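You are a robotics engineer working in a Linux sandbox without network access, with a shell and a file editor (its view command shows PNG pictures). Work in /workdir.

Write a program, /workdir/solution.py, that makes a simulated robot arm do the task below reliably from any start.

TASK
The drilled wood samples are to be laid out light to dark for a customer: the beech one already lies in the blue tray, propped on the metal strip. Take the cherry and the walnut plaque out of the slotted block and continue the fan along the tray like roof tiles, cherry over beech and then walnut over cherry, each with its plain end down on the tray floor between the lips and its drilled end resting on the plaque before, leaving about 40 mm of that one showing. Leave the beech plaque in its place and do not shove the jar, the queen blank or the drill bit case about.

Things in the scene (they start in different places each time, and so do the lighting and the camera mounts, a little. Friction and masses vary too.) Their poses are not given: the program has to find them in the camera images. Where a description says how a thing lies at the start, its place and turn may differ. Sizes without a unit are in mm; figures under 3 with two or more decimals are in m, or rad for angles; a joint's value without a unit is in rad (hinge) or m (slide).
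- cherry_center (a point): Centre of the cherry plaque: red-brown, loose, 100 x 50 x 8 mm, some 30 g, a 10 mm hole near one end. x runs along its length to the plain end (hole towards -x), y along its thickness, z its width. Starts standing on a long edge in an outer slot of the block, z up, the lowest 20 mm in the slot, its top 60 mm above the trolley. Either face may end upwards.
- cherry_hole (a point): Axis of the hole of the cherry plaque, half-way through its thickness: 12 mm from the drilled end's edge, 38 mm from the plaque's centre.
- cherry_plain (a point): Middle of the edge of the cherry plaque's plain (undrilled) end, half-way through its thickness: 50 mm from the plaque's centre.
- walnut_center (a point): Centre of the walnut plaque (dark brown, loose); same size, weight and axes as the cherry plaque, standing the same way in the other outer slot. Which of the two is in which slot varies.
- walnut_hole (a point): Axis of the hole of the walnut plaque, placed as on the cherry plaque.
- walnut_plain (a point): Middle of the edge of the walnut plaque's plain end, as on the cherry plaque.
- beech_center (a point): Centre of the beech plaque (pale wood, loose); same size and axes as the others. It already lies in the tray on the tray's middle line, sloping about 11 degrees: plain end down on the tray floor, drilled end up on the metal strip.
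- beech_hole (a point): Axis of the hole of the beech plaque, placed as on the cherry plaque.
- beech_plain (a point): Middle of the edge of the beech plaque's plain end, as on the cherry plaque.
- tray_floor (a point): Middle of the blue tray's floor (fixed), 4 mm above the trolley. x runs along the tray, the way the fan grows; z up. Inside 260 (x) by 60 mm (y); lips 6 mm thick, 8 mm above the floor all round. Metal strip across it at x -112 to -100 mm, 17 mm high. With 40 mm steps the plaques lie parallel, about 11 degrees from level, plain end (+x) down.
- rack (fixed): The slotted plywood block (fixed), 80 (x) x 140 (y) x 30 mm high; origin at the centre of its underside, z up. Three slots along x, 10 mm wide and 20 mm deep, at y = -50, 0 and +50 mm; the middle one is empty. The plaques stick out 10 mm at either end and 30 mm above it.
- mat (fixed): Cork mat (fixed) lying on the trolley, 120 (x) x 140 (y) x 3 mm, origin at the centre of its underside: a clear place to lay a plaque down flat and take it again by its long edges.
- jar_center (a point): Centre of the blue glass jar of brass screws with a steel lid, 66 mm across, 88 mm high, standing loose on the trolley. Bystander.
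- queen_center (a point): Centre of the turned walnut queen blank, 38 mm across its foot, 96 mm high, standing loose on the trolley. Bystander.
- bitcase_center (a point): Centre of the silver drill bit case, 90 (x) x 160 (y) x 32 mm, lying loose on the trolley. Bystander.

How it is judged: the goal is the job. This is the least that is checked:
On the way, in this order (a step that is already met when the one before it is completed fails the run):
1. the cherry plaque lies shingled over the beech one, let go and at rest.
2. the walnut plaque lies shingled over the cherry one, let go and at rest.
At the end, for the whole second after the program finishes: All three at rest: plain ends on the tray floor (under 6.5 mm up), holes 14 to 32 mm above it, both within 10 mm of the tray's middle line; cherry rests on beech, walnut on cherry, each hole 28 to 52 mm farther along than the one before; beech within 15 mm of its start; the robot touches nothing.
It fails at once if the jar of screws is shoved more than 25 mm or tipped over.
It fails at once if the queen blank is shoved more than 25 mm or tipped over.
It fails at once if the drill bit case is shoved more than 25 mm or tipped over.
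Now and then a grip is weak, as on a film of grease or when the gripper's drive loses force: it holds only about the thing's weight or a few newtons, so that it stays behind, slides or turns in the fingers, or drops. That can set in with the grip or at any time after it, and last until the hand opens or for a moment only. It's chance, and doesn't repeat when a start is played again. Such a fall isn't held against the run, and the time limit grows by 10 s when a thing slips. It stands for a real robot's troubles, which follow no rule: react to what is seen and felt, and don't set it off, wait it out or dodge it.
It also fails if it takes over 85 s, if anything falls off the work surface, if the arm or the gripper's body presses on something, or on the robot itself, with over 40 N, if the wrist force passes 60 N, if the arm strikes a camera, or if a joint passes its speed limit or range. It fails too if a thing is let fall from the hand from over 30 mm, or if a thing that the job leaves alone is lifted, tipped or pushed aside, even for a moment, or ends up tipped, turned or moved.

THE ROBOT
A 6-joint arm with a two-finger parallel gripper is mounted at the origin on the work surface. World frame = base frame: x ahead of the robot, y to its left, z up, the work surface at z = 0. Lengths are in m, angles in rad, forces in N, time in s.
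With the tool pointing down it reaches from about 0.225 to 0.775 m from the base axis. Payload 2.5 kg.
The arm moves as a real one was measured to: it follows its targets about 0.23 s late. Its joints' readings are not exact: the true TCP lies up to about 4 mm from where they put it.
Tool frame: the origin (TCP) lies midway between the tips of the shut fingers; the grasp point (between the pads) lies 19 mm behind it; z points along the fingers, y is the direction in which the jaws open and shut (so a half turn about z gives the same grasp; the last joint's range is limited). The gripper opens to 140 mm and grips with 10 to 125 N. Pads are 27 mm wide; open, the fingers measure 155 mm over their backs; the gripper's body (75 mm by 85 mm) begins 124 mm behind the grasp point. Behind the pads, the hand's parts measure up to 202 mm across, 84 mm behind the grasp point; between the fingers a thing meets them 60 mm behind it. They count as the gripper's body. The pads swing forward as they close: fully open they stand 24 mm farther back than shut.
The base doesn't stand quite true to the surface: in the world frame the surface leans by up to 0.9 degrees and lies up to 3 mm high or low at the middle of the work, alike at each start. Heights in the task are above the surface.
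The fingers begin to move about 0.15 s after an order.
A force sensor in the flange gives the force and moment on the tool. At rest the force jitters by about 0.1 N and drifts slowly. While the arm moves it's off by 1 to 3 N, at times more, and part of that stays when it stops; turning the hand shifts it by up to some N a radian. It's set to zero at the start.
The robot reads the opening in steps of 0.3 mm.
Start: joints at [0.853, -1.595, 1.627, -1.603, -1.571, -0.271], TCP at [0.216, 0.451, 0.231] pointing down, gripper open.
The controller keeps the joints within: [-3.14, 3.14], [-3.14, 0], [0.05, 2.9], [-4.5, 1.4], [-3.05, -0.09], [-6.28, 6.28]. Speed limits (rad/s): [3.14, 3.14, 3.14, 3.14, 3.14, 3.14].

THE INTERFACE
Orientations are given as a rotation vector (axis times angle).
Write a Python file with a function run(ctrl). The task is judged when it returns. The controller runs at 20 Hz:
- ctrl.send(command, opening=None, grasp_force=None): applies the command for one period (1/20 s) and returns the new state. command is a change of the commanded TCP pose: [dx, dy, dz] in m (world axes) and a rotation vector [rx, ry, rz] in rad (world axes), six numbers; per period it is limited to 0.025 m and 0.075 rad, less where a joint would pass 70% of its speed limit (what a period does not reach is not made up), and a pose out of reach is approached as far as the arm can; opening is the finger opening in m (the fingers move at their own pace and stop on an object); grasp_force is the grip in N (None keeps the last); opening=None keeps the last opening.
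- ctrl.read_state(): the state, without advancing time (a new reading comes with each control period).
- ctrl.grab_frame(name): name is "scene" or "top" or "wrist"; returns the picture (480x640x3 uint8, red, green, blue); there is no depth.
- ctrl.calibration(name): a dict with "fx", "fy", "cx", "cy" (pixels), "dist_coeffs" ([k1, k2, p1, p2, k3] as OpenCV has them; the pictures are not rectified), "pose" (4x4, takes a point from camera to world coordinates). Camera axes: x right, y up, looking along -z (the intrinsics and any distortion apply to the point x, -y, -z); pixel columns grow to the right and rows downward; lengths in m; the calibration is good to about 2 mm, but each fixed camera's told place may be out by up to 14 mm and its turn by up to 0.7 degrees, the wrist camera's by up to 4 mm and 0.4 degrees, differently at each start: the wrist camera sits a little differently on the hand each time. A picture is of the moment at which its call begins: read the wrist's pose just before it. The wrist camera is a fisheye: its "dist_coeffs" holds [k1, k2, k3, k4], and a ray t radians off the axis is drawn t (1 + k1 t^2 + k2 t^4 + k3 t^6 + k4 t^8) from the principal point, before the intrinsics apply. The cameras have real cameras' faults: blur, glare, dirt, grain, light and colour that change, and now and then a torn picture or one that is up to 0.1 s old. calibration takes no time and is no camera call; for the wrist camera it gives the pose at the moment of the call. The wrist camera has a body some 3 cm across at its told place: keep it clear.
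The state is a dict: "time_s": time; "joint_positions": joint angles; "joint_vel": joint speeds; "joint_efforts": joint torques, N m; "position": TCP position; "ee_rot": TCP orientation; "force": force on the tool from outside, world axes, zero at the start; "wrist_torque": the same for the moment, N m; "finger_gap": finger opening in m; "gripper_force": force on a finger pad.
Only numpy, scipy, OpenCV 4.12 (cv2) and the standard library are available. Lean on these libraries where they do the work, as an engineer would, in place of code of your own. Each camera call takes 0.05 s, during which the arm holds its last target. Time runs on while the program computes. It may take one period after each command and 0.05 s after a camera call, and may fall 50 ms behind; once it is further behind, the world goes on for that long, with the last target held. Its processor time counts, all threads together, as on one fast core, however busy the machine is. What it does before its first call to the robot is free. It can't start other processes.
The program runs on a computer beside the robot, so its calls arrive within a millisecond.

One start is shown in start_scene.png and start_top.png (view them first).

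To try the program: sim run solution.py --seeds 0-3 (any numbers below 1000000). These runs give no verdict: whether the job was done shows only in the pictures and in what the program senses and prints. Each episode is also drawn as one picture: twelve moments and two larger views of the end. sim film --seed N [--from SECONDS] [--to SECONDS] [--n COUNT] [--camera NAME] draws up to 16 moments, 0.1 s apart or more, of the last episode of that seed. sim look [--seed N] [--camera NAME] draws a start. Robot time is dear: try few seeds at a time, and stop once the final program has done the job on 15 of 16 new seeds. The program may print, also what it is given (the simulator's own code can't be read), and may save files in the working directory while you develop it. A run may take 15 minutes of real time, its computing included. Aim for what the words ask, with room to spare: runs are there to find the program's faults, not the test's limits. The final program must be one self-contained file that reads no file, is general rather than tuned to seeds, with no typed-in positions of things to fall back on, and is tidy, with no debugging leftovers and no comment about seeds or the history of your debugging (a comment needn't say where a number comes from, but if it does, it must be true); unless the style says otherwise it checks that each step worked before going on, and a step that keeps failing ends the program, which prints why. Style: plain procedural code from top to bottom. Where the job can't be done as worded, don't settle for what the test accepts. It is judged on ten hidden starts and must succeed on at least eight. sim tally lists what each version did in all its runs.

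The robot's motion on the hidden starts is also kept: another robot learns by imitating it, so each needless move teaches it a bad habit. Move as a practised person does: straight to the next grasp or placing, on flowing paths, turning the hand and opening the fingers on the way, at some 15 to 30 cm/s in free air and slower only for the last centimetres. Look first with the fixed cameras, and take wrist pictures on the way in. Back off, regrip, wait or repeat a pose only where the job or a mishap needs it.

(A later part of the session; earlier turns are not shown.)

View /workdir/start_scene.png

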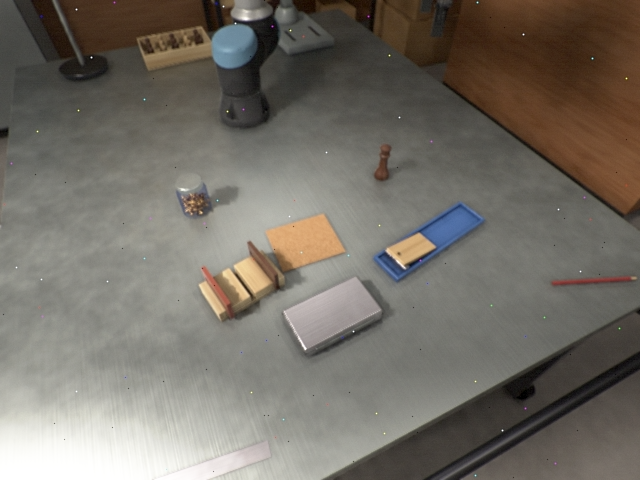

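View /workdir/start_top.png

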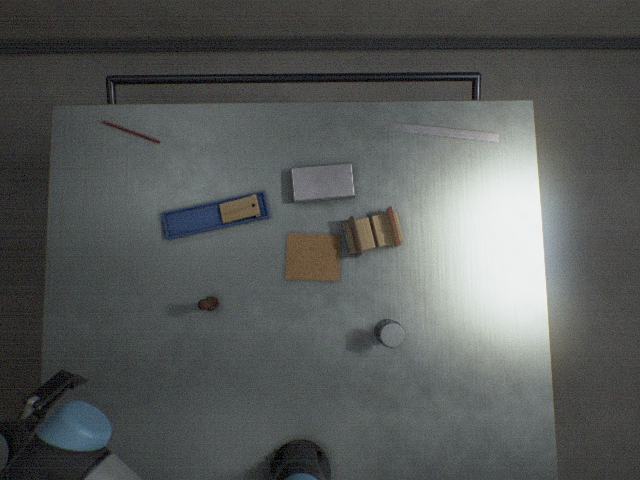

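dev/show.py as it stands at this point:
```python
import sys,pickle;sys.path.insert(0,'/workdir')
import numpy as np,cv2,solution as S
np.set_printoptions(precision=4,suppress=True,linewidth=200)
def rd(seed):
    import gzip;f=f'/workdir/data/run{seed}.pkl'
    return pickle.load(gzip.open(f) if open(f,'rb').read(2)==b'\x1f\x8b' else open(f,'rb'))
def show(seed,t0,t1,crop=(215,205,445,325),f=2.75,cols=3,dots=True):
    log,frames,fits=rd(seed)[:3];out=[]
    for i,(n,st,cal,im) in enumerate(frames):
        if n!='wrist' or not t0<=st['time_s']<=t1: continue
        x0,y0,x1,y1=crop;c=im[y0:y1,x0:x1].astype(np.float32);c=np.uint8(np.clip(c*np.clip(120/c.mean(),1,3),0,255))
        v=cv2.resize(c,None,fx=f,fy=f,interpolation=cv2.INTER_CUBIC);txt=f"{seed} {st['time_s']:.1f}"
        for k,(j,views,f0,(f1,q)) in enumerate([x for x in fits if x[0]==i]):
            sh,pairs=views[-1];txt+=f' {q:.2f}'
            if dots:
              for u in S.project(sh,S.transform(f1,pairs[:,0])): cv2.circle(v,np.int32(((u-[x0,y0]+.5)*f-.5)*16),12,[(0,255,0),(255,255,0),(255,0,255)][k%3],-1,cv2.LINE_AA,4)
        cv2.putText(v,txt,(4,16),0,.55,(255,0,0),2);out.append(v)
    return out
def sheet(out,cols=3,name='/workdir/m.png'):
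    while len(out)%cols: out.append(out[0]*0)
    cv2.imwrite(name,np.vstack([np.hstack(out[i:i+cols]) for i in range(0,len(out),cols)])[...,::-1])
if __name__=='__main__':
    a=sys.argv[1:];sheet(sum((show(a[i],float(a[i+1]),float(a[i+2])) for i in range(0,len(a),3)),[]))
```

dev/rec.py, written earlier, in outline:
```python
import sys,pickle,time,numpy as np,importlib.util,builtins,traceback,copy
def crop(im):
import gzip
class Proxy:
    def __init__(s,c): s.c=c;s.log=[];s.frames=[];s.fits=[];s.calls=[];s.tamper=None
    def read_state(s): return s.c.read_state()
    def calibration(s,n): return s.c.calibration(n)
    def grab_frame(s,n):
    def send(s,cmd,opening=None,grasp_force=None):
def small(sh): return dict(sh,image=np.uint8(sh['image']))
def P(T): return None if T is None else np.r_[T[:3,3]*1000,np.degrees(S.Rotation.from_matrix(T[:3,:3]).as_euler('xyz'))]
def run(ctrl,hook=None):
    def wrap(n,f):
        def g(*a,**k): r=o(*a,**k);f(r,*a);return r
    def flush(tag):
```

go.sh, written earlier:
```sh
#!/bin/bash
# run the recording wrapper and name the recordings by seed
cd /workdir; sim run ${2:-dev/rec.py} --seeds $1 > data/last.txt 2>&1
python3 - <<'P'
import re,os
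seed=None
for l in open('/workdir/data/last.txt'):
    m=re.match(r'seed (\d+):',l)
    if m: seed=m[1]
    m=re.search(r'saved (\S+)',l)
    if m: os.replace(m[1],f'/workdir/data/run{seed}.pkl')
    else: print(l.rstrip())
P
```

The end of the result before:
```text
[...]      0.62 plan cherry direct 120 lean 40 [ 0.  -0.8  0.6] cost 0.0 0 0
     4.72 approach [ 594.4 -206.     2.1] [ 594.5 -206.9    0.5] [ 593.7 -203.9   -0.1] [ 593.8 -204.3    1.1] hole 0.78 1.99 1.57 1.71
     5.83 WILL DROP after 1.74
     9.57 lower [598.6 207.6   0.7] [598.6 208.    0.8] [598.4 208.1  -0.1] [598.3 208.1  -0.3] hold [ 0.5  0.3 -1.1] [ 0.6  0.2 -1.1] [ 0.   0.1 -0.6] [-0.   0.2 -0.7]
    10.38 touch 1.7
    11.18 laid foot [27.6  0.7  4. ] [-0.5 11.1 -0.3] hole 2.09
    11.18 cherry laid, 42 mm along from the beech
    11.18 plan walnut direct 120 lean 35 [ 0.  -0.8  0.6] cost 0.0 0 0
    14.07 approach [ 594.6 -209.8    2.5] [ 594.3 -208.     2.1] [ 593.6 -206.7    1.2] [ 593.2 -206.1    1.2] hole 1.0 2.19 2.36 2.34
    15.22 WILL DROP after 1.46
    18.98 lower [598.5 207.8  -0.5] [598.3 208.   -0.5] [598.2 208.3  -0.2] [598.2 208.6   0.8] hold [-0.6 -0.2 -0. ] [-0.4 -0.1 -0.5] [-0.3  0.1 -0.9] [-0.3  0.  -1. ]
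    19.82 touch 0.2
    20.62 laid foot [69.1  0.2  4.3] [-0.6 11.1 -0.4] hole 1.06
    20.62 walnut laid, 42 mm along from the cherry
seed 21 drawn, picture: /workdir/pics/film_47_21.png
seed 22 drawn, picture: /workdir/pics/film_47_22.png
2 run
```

```bash
cd /workdir && cat > dev/trace.py <<'E'
import sys;sys.path.insert(0,'/workdir/dev')
from show import *
np.set_printoptions(precision=1,suppress=True,linewidth=200,floatmode='fixed',sign=' ')
log=rd(sys.argv[1])[0]
for cmd,op,st in log:
    if float(sys.argv[2])<=st['time_s']<=float(sys.argv[3]): print(f"{st['time_s']:.2f}",np.array(st['position'])*1000,np.array(st['force']),f"{st['finger_gap']*1000:.1f} {st['gripper_force']:.1f}",op and round(op*1000,1))
E
python3 dev/trace.py 21 18.6 21.2; python3 dev/trace.py 21 14.9 16.2
```

```text
18.62 [ 636.2 -159.3   29.2] [-1.9  1.4  0.8] 111.9 0.0 112.0
18.68 [ 636.2 -158.8   27.4] [-1.1  0.7  0.7] 111.9 0.0 112.0
18.73 [ 636.3 -158.3   25.7] [-0.7  1.2  0.4] 111.9 0.0 112.0
18.77 [ 636.4 -157.9   24.2] [-0.6  0.4 -0.0] 111.9 0.0 112.0
18.82 [ 636.4 -157.5   22.9] [-0.8  0.1 -0.0] 111.9 0.0 109.0
18.88 [ 636.5 -157.2   21.8] [-1.5  0.6  0.5] 111.9 0.0 106.0
18.93 [ 636.5 -156.9   21.0] [-1.1 -0.3  0.2] 111.9 0.0 103.0
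18.98 [ 636.5 -156.8   20.4] [-1.5 -0.4  0.3] 109.1 0.0 100.0
19.02 [ 636.5 -156.6   20.0] [-0.9 -0.3  0.2] 106.1 0.0 97.0
19.07 [ 636.6 -156.6   19.7] [-1.0 -0.1  0.2] 103.0 0.0 94.0
19.12 [ 636.6 -156.5   19.5] [-1.1  0.1  0.0] 100.0 0.1 84.0
19.18 [ 636.8 -156.5   19.8] [-3.0 -0.7  7.2] 98.1 30.3 84.0
19.23 [ 636.8 -156.6   19.8] [-2.9 -0.9  7.6] 98.1 30.9 84.0
19.27 [ 636.8 -156.6   19.8] [-2.6 -0.6  6.3] 98.1 31.1 84.0
19.32 [ 636.7 -156.6   19.9] [-2.0 -0.6  3.5] 97.8 31.7 84.0
19.38 [ 636.7 -156.6   20.0] [-0.9 -0.0  0.9] 97.8 32.2 84.0
19.43 [ 636.7 -156.6   20.1] [-0.5  0.4 -0.5] 97.8 32.5 84.0
19.48 [ 636.7 -156.5   20.4] [-0.7  0.9 -0.4] 97.8 32.5 84.0
19.52 [ 636.7 -156.5   21.1] [-0.6  0.6 -0.3] 97.8 32.5 84.0
19.57 [ 636.7 -156.5   22.3] [-0.8  0.3 -0.9] 97.8 32.5 84.0
19.62 [ 636.7 -156.5   24.1] [-0.8 -0.4 -0.8] 97.8 32.5 84.0
19.68 [ 636.7 -156.5   26.6] [-0.5 -0.4 -0.8] 97.8 32.6 84.0
19.73 [ 636.7 -156.5   29.8] [-0.3  0.7 -0.2] 99.2 11.1 84.0
19.77 [ 636.7 -156.5   33.8] [-0.4  0.2  0.3] 99.7 2.8 84.0
19.82 [ 636.7 -156.6   38.5] [-0.3  0.1 -0.2] 99.7 2.5 84.0
19.88 [ 636.7 -156.6   44.0] [-1.1 -0.1 -0.8] 97.5 38.4 84.0
19.93 [ 636.8 -156.6   50.3] [-0.5  0.4 -2.2] 97.5 37.5 84.0
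19.98 [ 636.8 -156.7   57.5] [ 0.1  0.6 -0.3] 97.5 37.5 84.0
20.02 [ 636.9 -156.7   65.4] [-0.6 -0.8 -0.6] 97.5 37.5 84.0
20.07 [ 637.0 -156.6   73.8] [ 0.1  0.6 -1.1] 97.5 37.5 84.0
20.12 [ 637.0 -156.2   82.4] [-0.6  0.3 -1.1] 97.5 37.5 84.0
20.18 [ 637.0 -155.2   90.7] [-0.2 -0.2 -0.2] 97.5 37.5 84.0
20.23 [ 637.0 -153.2   98.5] [-1.5 -1.0 -0.6] 97.5 37.5 84.0
20.27 [ 636.9 -149.8  105.3] [-1.3 -2.6  0.6] 97.5 37.5 84.0
20.32 [ 636.7 -144.8  110.8] [ 0.2 -1.1 -0.3] 97.5 37.5 84.0
20.38 [ 636.6 -138.2  115.1] [-0.8 -0.6  0.4] 97.5 37.5 84.0
20.43 [ 636.4 -130.2  118.2] [ 0.0 -1.1 -1.2] 97.5 37.5 84.0
20.48 [ 636.1 -120.9  120.3] [ 0.0 -1.1 -0.1] 97.5 37.5 84.0
20.52 [ 635.8 -110.8  121.7] [-0.1 -0.9 -0.2] 97.5 37.5 84.0
20.57 [ 635.4 -100.1  122.6] [ 1.1 -1.8 -1.7] 97.5 37.5 84.0
20.62 [635.0 -88.9 123.2] [-0.2 -1.5 -0.1] 97.5 37.5 84.0
20.68 [634.5 -77.5 123.4] [-0.8 -0.9 -1.6] 97.5 37.5 84.0
20.73 [634.0 -65.9 123.6] [-0.3 -1.3 -0.7] 97.5 37.5 84.0
20.77 [633.5 -54.1 123.6] [ 0.9 -0.7 -0.3] 97.5 37.5 84.0
20.82 [633.0 -42.3 123.5] [ 1.3  1.2 -0.4] 97.5 37.5 84.0
20.88 [632.4 -30.5 123.4] [ 0.2 -2.2 -1.2] 97.5 37.5 84.0
20.93 [631.8 -18.6 123.2] [ 2.0 -2.8 -0.9] 97.5 37.5 84.0
20.98 [631.3  -6.7 123.0] [ 1.5 -1.3 -1.1] 97.5 37.5 84.0
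21.02 [ 630.7    5.2  122.9] [ 0.9  0.3  0.7] 97.5 37.5 84.0
21.07 [ 630.1   17.1  122.7] [ 1.1 -0.6 -0.6] 97.5 37.5 84.0
21.12 [ 629.6   29.0  122.5] [ 1.0 -1.0 -0.3] 97.5 37.5 84.0
21.18 [ 629.0   40.8  122.4] [ 1.2 -1.8 -0.4] 97.5 37.5 84.0
14.93 [ 637.0 -157.8   22.0] [-1.8  0.6 -0.0] 111.9 0.0 109.0
14.97 [ 637.1 -157.5   20.9] [-1.1  0.4 -0.3] 111.9 0.0 106.0
15.03 [ 637.1 -157.3   20.1] [-1.2  0.2  0.0] 111.9 0.0 103.0
15.07 [ 637.1 -157.1   19.5] [-1.2  0.1 -0.4] 109.1 0.0 100.0
15.12 [ 637.1 -157.0   19.1] [-1.0  0.4 -0.0] 106.1 0.0 97.0
15.18 [ 637.1 -156.9   18.9] [-1.3  0.4 -0.2] 103.0 0.0 94.0
15.22 [ 637.1 -156.8   18.7] [-1.2  0.1 -0.0] 100.0 0.1 84.0
15.28 [ 637.3 -156.9   19.0] [-2.6 -0.6  6.6] 98.1 29.6 84.0
15.32 [ 637.3 -156.9   19.0] [-2.4 -0.8  7.1] 97.8 30.9 84.0
15.38 [ 637.3 -156.9   19.0] [-2.8 -0.7  7.5] 97.8 30.9 84.0
15.43 [ 637.3 -156.9   19.0] [-2.3 -0.7  6.0] 97.8 31.0 84.0
15.47 [ 637.3 -156.9   19.0] [-0.1  0.3  0.9] 97.8 32.3 84.0
15.53 [ 637.3 -156.9   19.1] [-0.8  0.7 -0.8] 99.2 11.0 84.0
15.57 [ 637.2 -156.9   19.5] [-0.4  0.5 -0.3] 100.0 1.9 84.0
15.62 [ 637.2 -156.9   20.3] [-0.9  0.1 -0.4] 100.0 1.4 84.0
15.68 [ 637.2 -156.8   21.5] [-0.2  0.8 -0.1] 100.0 1.3 84.0
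15.72 [ 637.2 -156.8   23.3] [ 0.1  0.7  0.5] 100.0 1.2 84.0
15.78 [ 637.2 -156.8   25.8] [ 0.1  0.8 -1.0] 100.0 1.2 84.0
15.82 [ 637.3 -156.8   29.0] [-0.2 -0.1  0.3] 100.0 1.2 84.0
15.88 [ 637.3 -156.9   33.0] [ 0.1  1.1 -0.2] 100.0 1.2 84.0
15.93 [ 637.3 -156.9   37.7] [-1.5  1.4 -1.4] 100.0 1.2 84.0
15.97 [ 637.3 -156.9   43.2] [-1.3  1.1 -1.3] 100.0 1.1 84.0
16.02 [ 637.4 -156.9   49.5] [-0.6  0.9 -0.2] 100.0 0.5 84.0
16.07 [ 637.4 -157.0   56.7] [-1.3  0.6 -0.2] 97.5 0.0 84.0
16.12 [ 637.5 -157.0   64.6] [-0.1  0.3 -1.9] 84.8 0.0 84.0
16.18 [ 637.6 -156.9   73.0] [-0.2  0.8 -1.2] 83.9 0.0 84.0
```

```bash
cd /workdir && cat > dev/wrong.py <<'E'
import sys;sys.path.insert(0,'/workdir/dev')
import rec
def hook(S,p,say):
    sv,he=S.survey,S.hole_evidence
    def s2(*a):
        sc=sv(*a);sc['cherry'],sc['walnut']=sc['walnut'],sc['cherry'];return sc
    S.survey=s2;S.hole_evidence=lambda *a:-he(*a)
def run(ctrl): rec.run(ctrl,hook)
E
dev/go.sh 23 dev/wrong.py
```

```text
seed 23: ran (33.87 s, 0.27 s of it while the program computed)
  peaks (forces smoothed over 0.04 s; joint_speed as a share of its limit): {'wrist_N': 13.36, 'joint_speed': 0.43}
  printed:
     0.62 survey mount [0.  0.3 3.5] [555.7 224.1   0. ] [ 604.4 -214.6    0. ] -
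     0.62 plan cherry direct 120 lean 40 [ 0.  -0.8  0.6] cost 0.0 0 0
     4.72 approach [ 605.9 -208.4   -0.1] [ 606.2 -207.4    1.4] [ 606.5 -205.7    1.1] [ 606.6 -206.1    1.2] hole -0.32 0.58 0.85 1.35
     4.72 cherry: it stands in the other slot
     4.72 plan cherry direct 120 lean 40 [ 0.  -0.8  0.6] cost 0.0 0 0
     6.62 approach [ 606.4 -206.8    2.7] [ 606.4 -207.2    1.7] [ 606.5 -207.5    1.6] [ 606.6 -207.6    1.7] hole 1.27 1.22 1.35 1.54
     6.62 cherry: its hole is at the other end
     6.62 plan cherry direct 120 lean 40 [ 0.  -0.8  0.6] cost 0.0 0 0
    11.43 approach [ 608.  -207.9    2.9] [ 607.9 -207.2    3.1] [ 607.8 -206.8    3. ] [ 607.4 -207.1    2.6] hole -1.2 -1.59 -1.66 -1.49
    16.02 lower [554.4 229.2  -0.2] [554.9 230.2   1.3] [555.3 230.8   0.8] [555.6 230.6   0.8] hold [-0.4 -0.5 -0.9] [-0.3 -0.6 -0.7] [-0.7 -0.9  1. ] [-0.8 -0.9  1.4]
    16.88 touch -0.1
    17.68 laid foot [27.5  0.7  3.4] [-0.3 11.2  0.3] hole -2.74
    17.68 cherry laid, 42 mm along from the beech
    17.68 plan walnut direct 120 lean 45 [ 0.  -0.7  0.7] cost 0.0 0 0
    20.52 approach [ 606.  -207.4    1. ] [ 606.1 -206.8    1.3] [ 606.3 -206.6    1.3] [ 606.3 -206.2    1.2] hole -0.06 1.05 1.13 1.29
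    20.52 walnut: its hole is at the other end
    20.52 plan walnut direct 120 lean 45 [ 0.  -0.7  0.7] cost 0.0 0 0
    25.27 approach [ 607.7 -208.9    2.4] [ 607.6 -208.7    2.3] [ 607.3 -208.5    2.3] [ 607.1 -208.6    2.2] hole -0.82 -1.11 -1.49 -1.26
    30.02 lower [554.9 230.3  -1.1] [555.9 230.3   1.7] [556.  230.5   1.2] [555.9 230.6   1.2] hold [ 1.1 -0.  -0.8] [-0.2 -0.6  0.8] [-0.4 -0.7  1.5] [-0.6 -0.8  1.6]
    31.02 touch -1.5
    31.82 laid foot [68.7 -2.2  4.3] [-0.9 11.  -2.6] hole -1.7
    31.82 walnut laid, 41 mm along from the cherry
seed 23 drawn, picture: /workdir/pics/film_48_23.png
1 run
```

```bash
cd /workdir && python3 - <<'E'
import sys;sys.path.insert(0,'dev')
from show import *
out=[]
for seed in (23,22,21,20,19,18):
    log,frames,fits=rd(seed)[:3]
    j,views,f0,(f1,q)=[x for x in fits if x[0]==9][0];sh,pairs=views[0];u=S.project(sh,S.transform(f1,pairs[:,0]));c=u.mean(0).astype(int)
    im=np.uint8(np.median([frames[i][3] for i in (7,8,9)],0));x0,y0=c-(55,45);k=5.5
    v=cv2.resize(im[y0:y0+90,x0:x0+110],None,fx=k,fy=k,interpolation=cv2.INTER_CUBIC)
    for p in u: cv2.circle(v,np.int32(((p-[x0,y0]+.5)*k-.5)*16),14,(0,255,0),-1,cv2.LINE_AA,4)
    cv2.putText(v,f'{seed} {q:.2f} {f1[:3,3]*1000}',(4,16),0,.55,(255,0,0),2);out.append(v)
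sheet(out)
E
```

View /workdir/m.png

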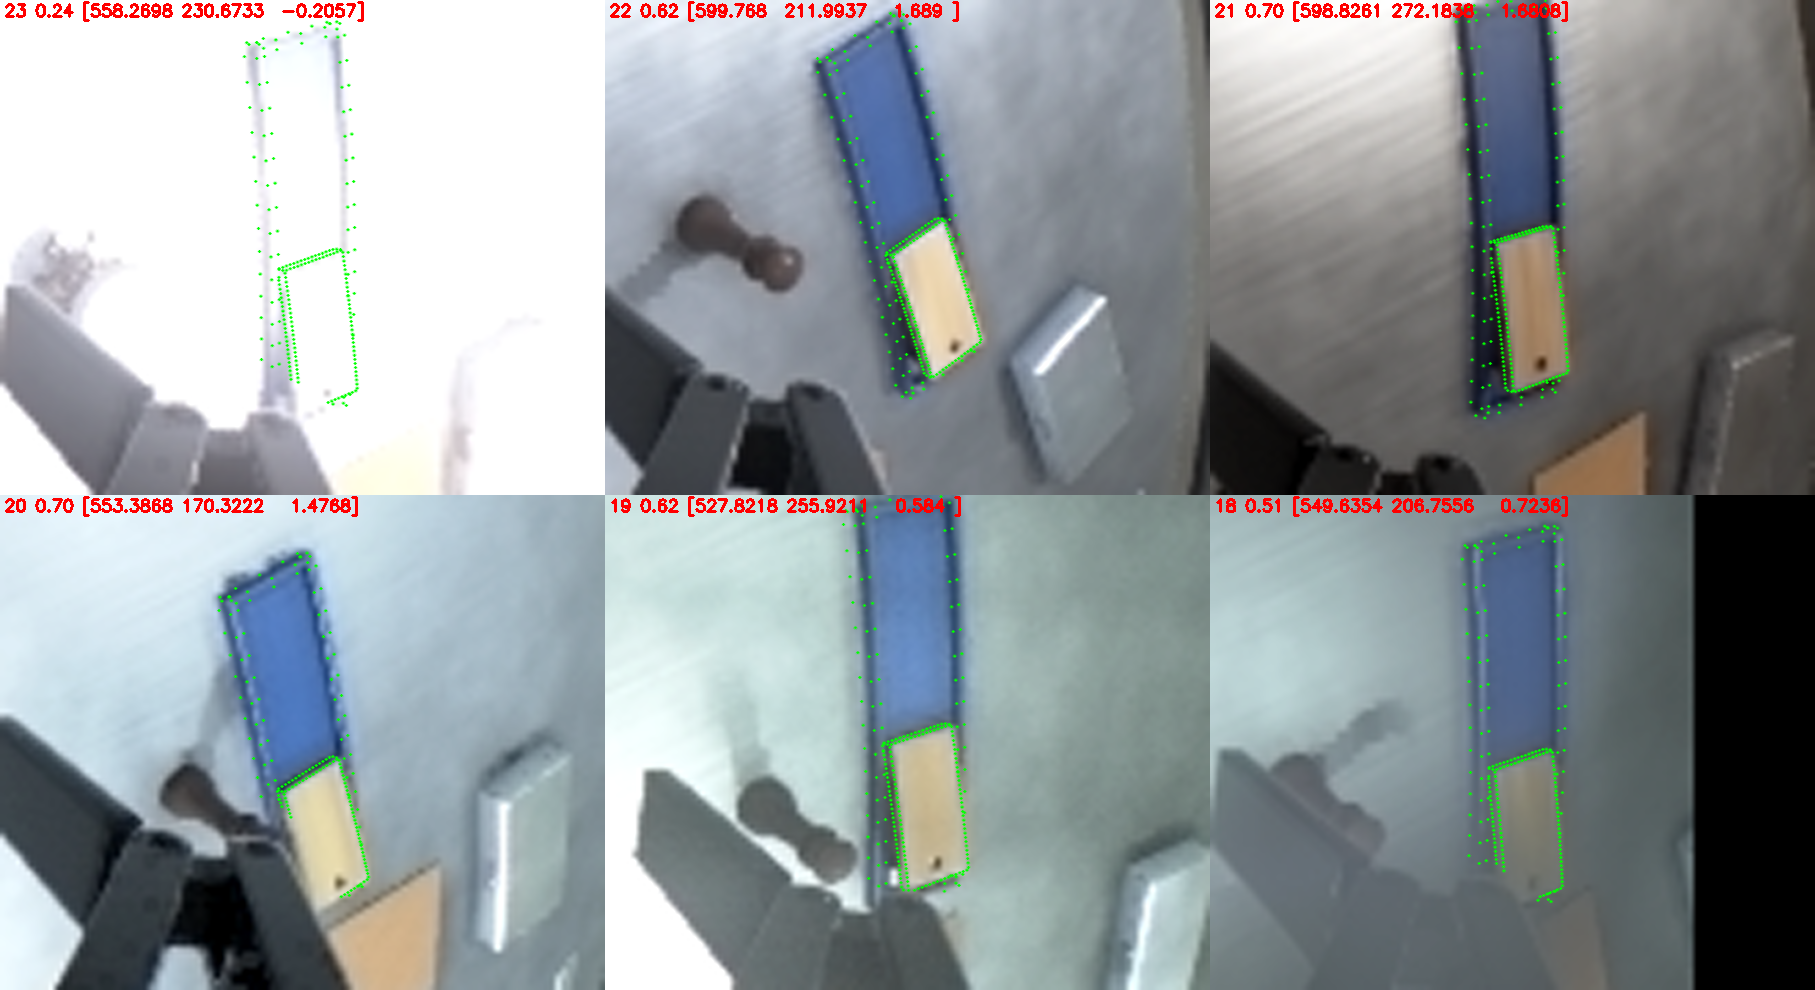

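```bash
cd /workdir && cat > dev/speed.py <<'E'
import sys;sys.path.insert(0,'/workdir/dev')
from show import *
im=np.full((300*len(sys.argv[1:]),1800,3),255,np.uint8)
for k,seed in enumerate(sys.argv[1:]):
    log=rd(seed)[0];t=np.array([s['time_s'] for *_,s in log]);p=np.array([s['position'] for *_,s in log]);R=S.Rotation.from_rotvec([s['ee_rot'] for *_,s in log])
    v=np.linalg.norm(np.diff(p,axis=0),axis=1)/np.diff(t);w=(R[1:]*R[:-1].inv()).magnitude()/np.diff(t);b=300*k+280
    for s in range(25): cv2.line(im,(s*72,b-270),(s*72,b),(220,220,220));cv2.putText(im,str(s),(s*72,b+15),0,.4,(0,0,0))
    for h in (0,.1,.2,.3): cv2.line(im,(0,int(b-h*800)),(1800,int(b-h*800)),(220,220,220))
    for y,c in ((v*800,(255,0,0)),(w*160,(0,160,0)),(p[1:,2]*800,(0,0,255)),(np.array([s['finger_gap'] for *_,s in log])[1:]*1600,(0,0,0))):
        cv2.polylines(im,[np.int32(np.c_[t[1:]*72,b-y])],False,c,1,cv2.LINE_AA)
cv2.imwrite('/workdir/m.png',im)
E
python3 dev/speed.py 22 17 16
```

View /workdir/m.png

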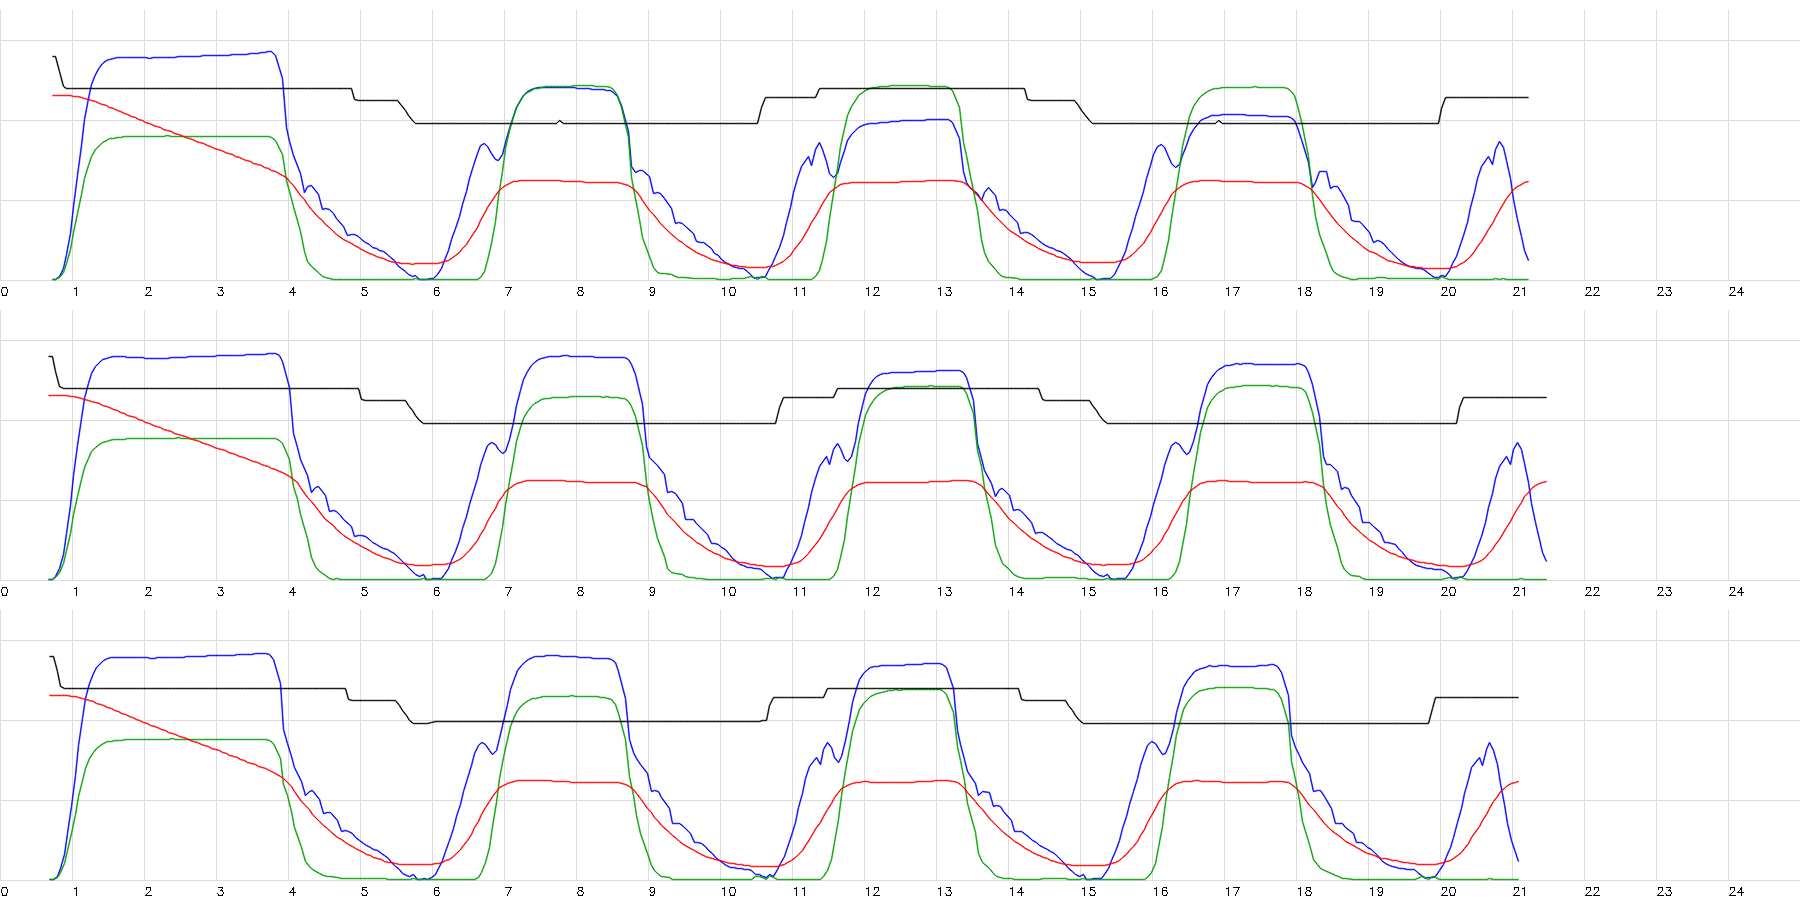

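```bash
cd /workdir && python3 - <<'E'
import sys,time;sys.path.insert(0,'dev')
from show import *
def project(shot, points):
    local = (points - shot["pose"][:3, 3]) @ shot["pose"][:3, :3] * (1, -1, -1)
    local = local.reshape(-1, 1, 3)
    matrix = np.array([[shot["fx"], 0, shot["cx"]], [0, shot["fy"], shot["cy"]], [0, 0, 1]])
    distortion = np.array(shot["dist_coeffs"], float)
    if len(distortion) == 4:
        pixels = cv2.fisheye.distortPoints(local[..., :2] / np.maximum(local[..., 2:], 1e-4), matrix, distortion)
    else:
        pixels, _ = cv2.projectPoints(local, np.zeros(3), np.zeros(3), matrix, distortion)
    return pixels.reshape(*points.shape[:-1], 2)
fr=rd(22)[1];P=np.dstack([S.MAP_X,S.MAP_Y,0*S.MAP_X])
for i in (0,3,5):
    cal=fr[i][2];print(fr[i][0],cal['fx'],cal['dist_coeffs'])
    for pts in (P,P[100:102].reshape(-1,3)):
        t=time.time();a=S.project(cal,pts);t1=time.time();b=project(cal,pts);t2=time.time();ok=(a>0).all(-1)&(a<(640,480)).all(-1)
        print(abs(a-b)[ok].max(),(t1-t)*1000,(t2-t1)*1000)
sh=dict(fr[5][2],image=fr[5][3],tool=S.tool_pose(fr[5][1]),gap=.14);a=S.hand_mask(sh);S.project=project;b=S.hand_mask(sh);print((a!=b).sum(),a.sum(),np.argwhere(a!=b).min(0) if (a!=b).any() else '')
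E
```

```text
top 461.06 [ 0.0076 -0.0499 -0.0001 -0.0005  0.0331]
0.13322211319788835 25.487184524536133 271.47793769836426
0.03386199818515934 0.3333091735839844 0.5457401275634766
scene 391.31 [-0.0538  0.0624  0.0001  0.0006 -0.0206]
0.49383634667390197 14.200210571289062 68.32289695739746
0.05641128461439848 0.44798851013183594 0.7867813110351562
wrist 152.5 [ 0.1013 -0.0175  0.      0.    ]
1.2096279533579946e-10 15.0604248046875 12.002229690551758
9.623590813134797e-11 0.3924369812011719 0.20575523376464844
8635 69397 [311 160]
```

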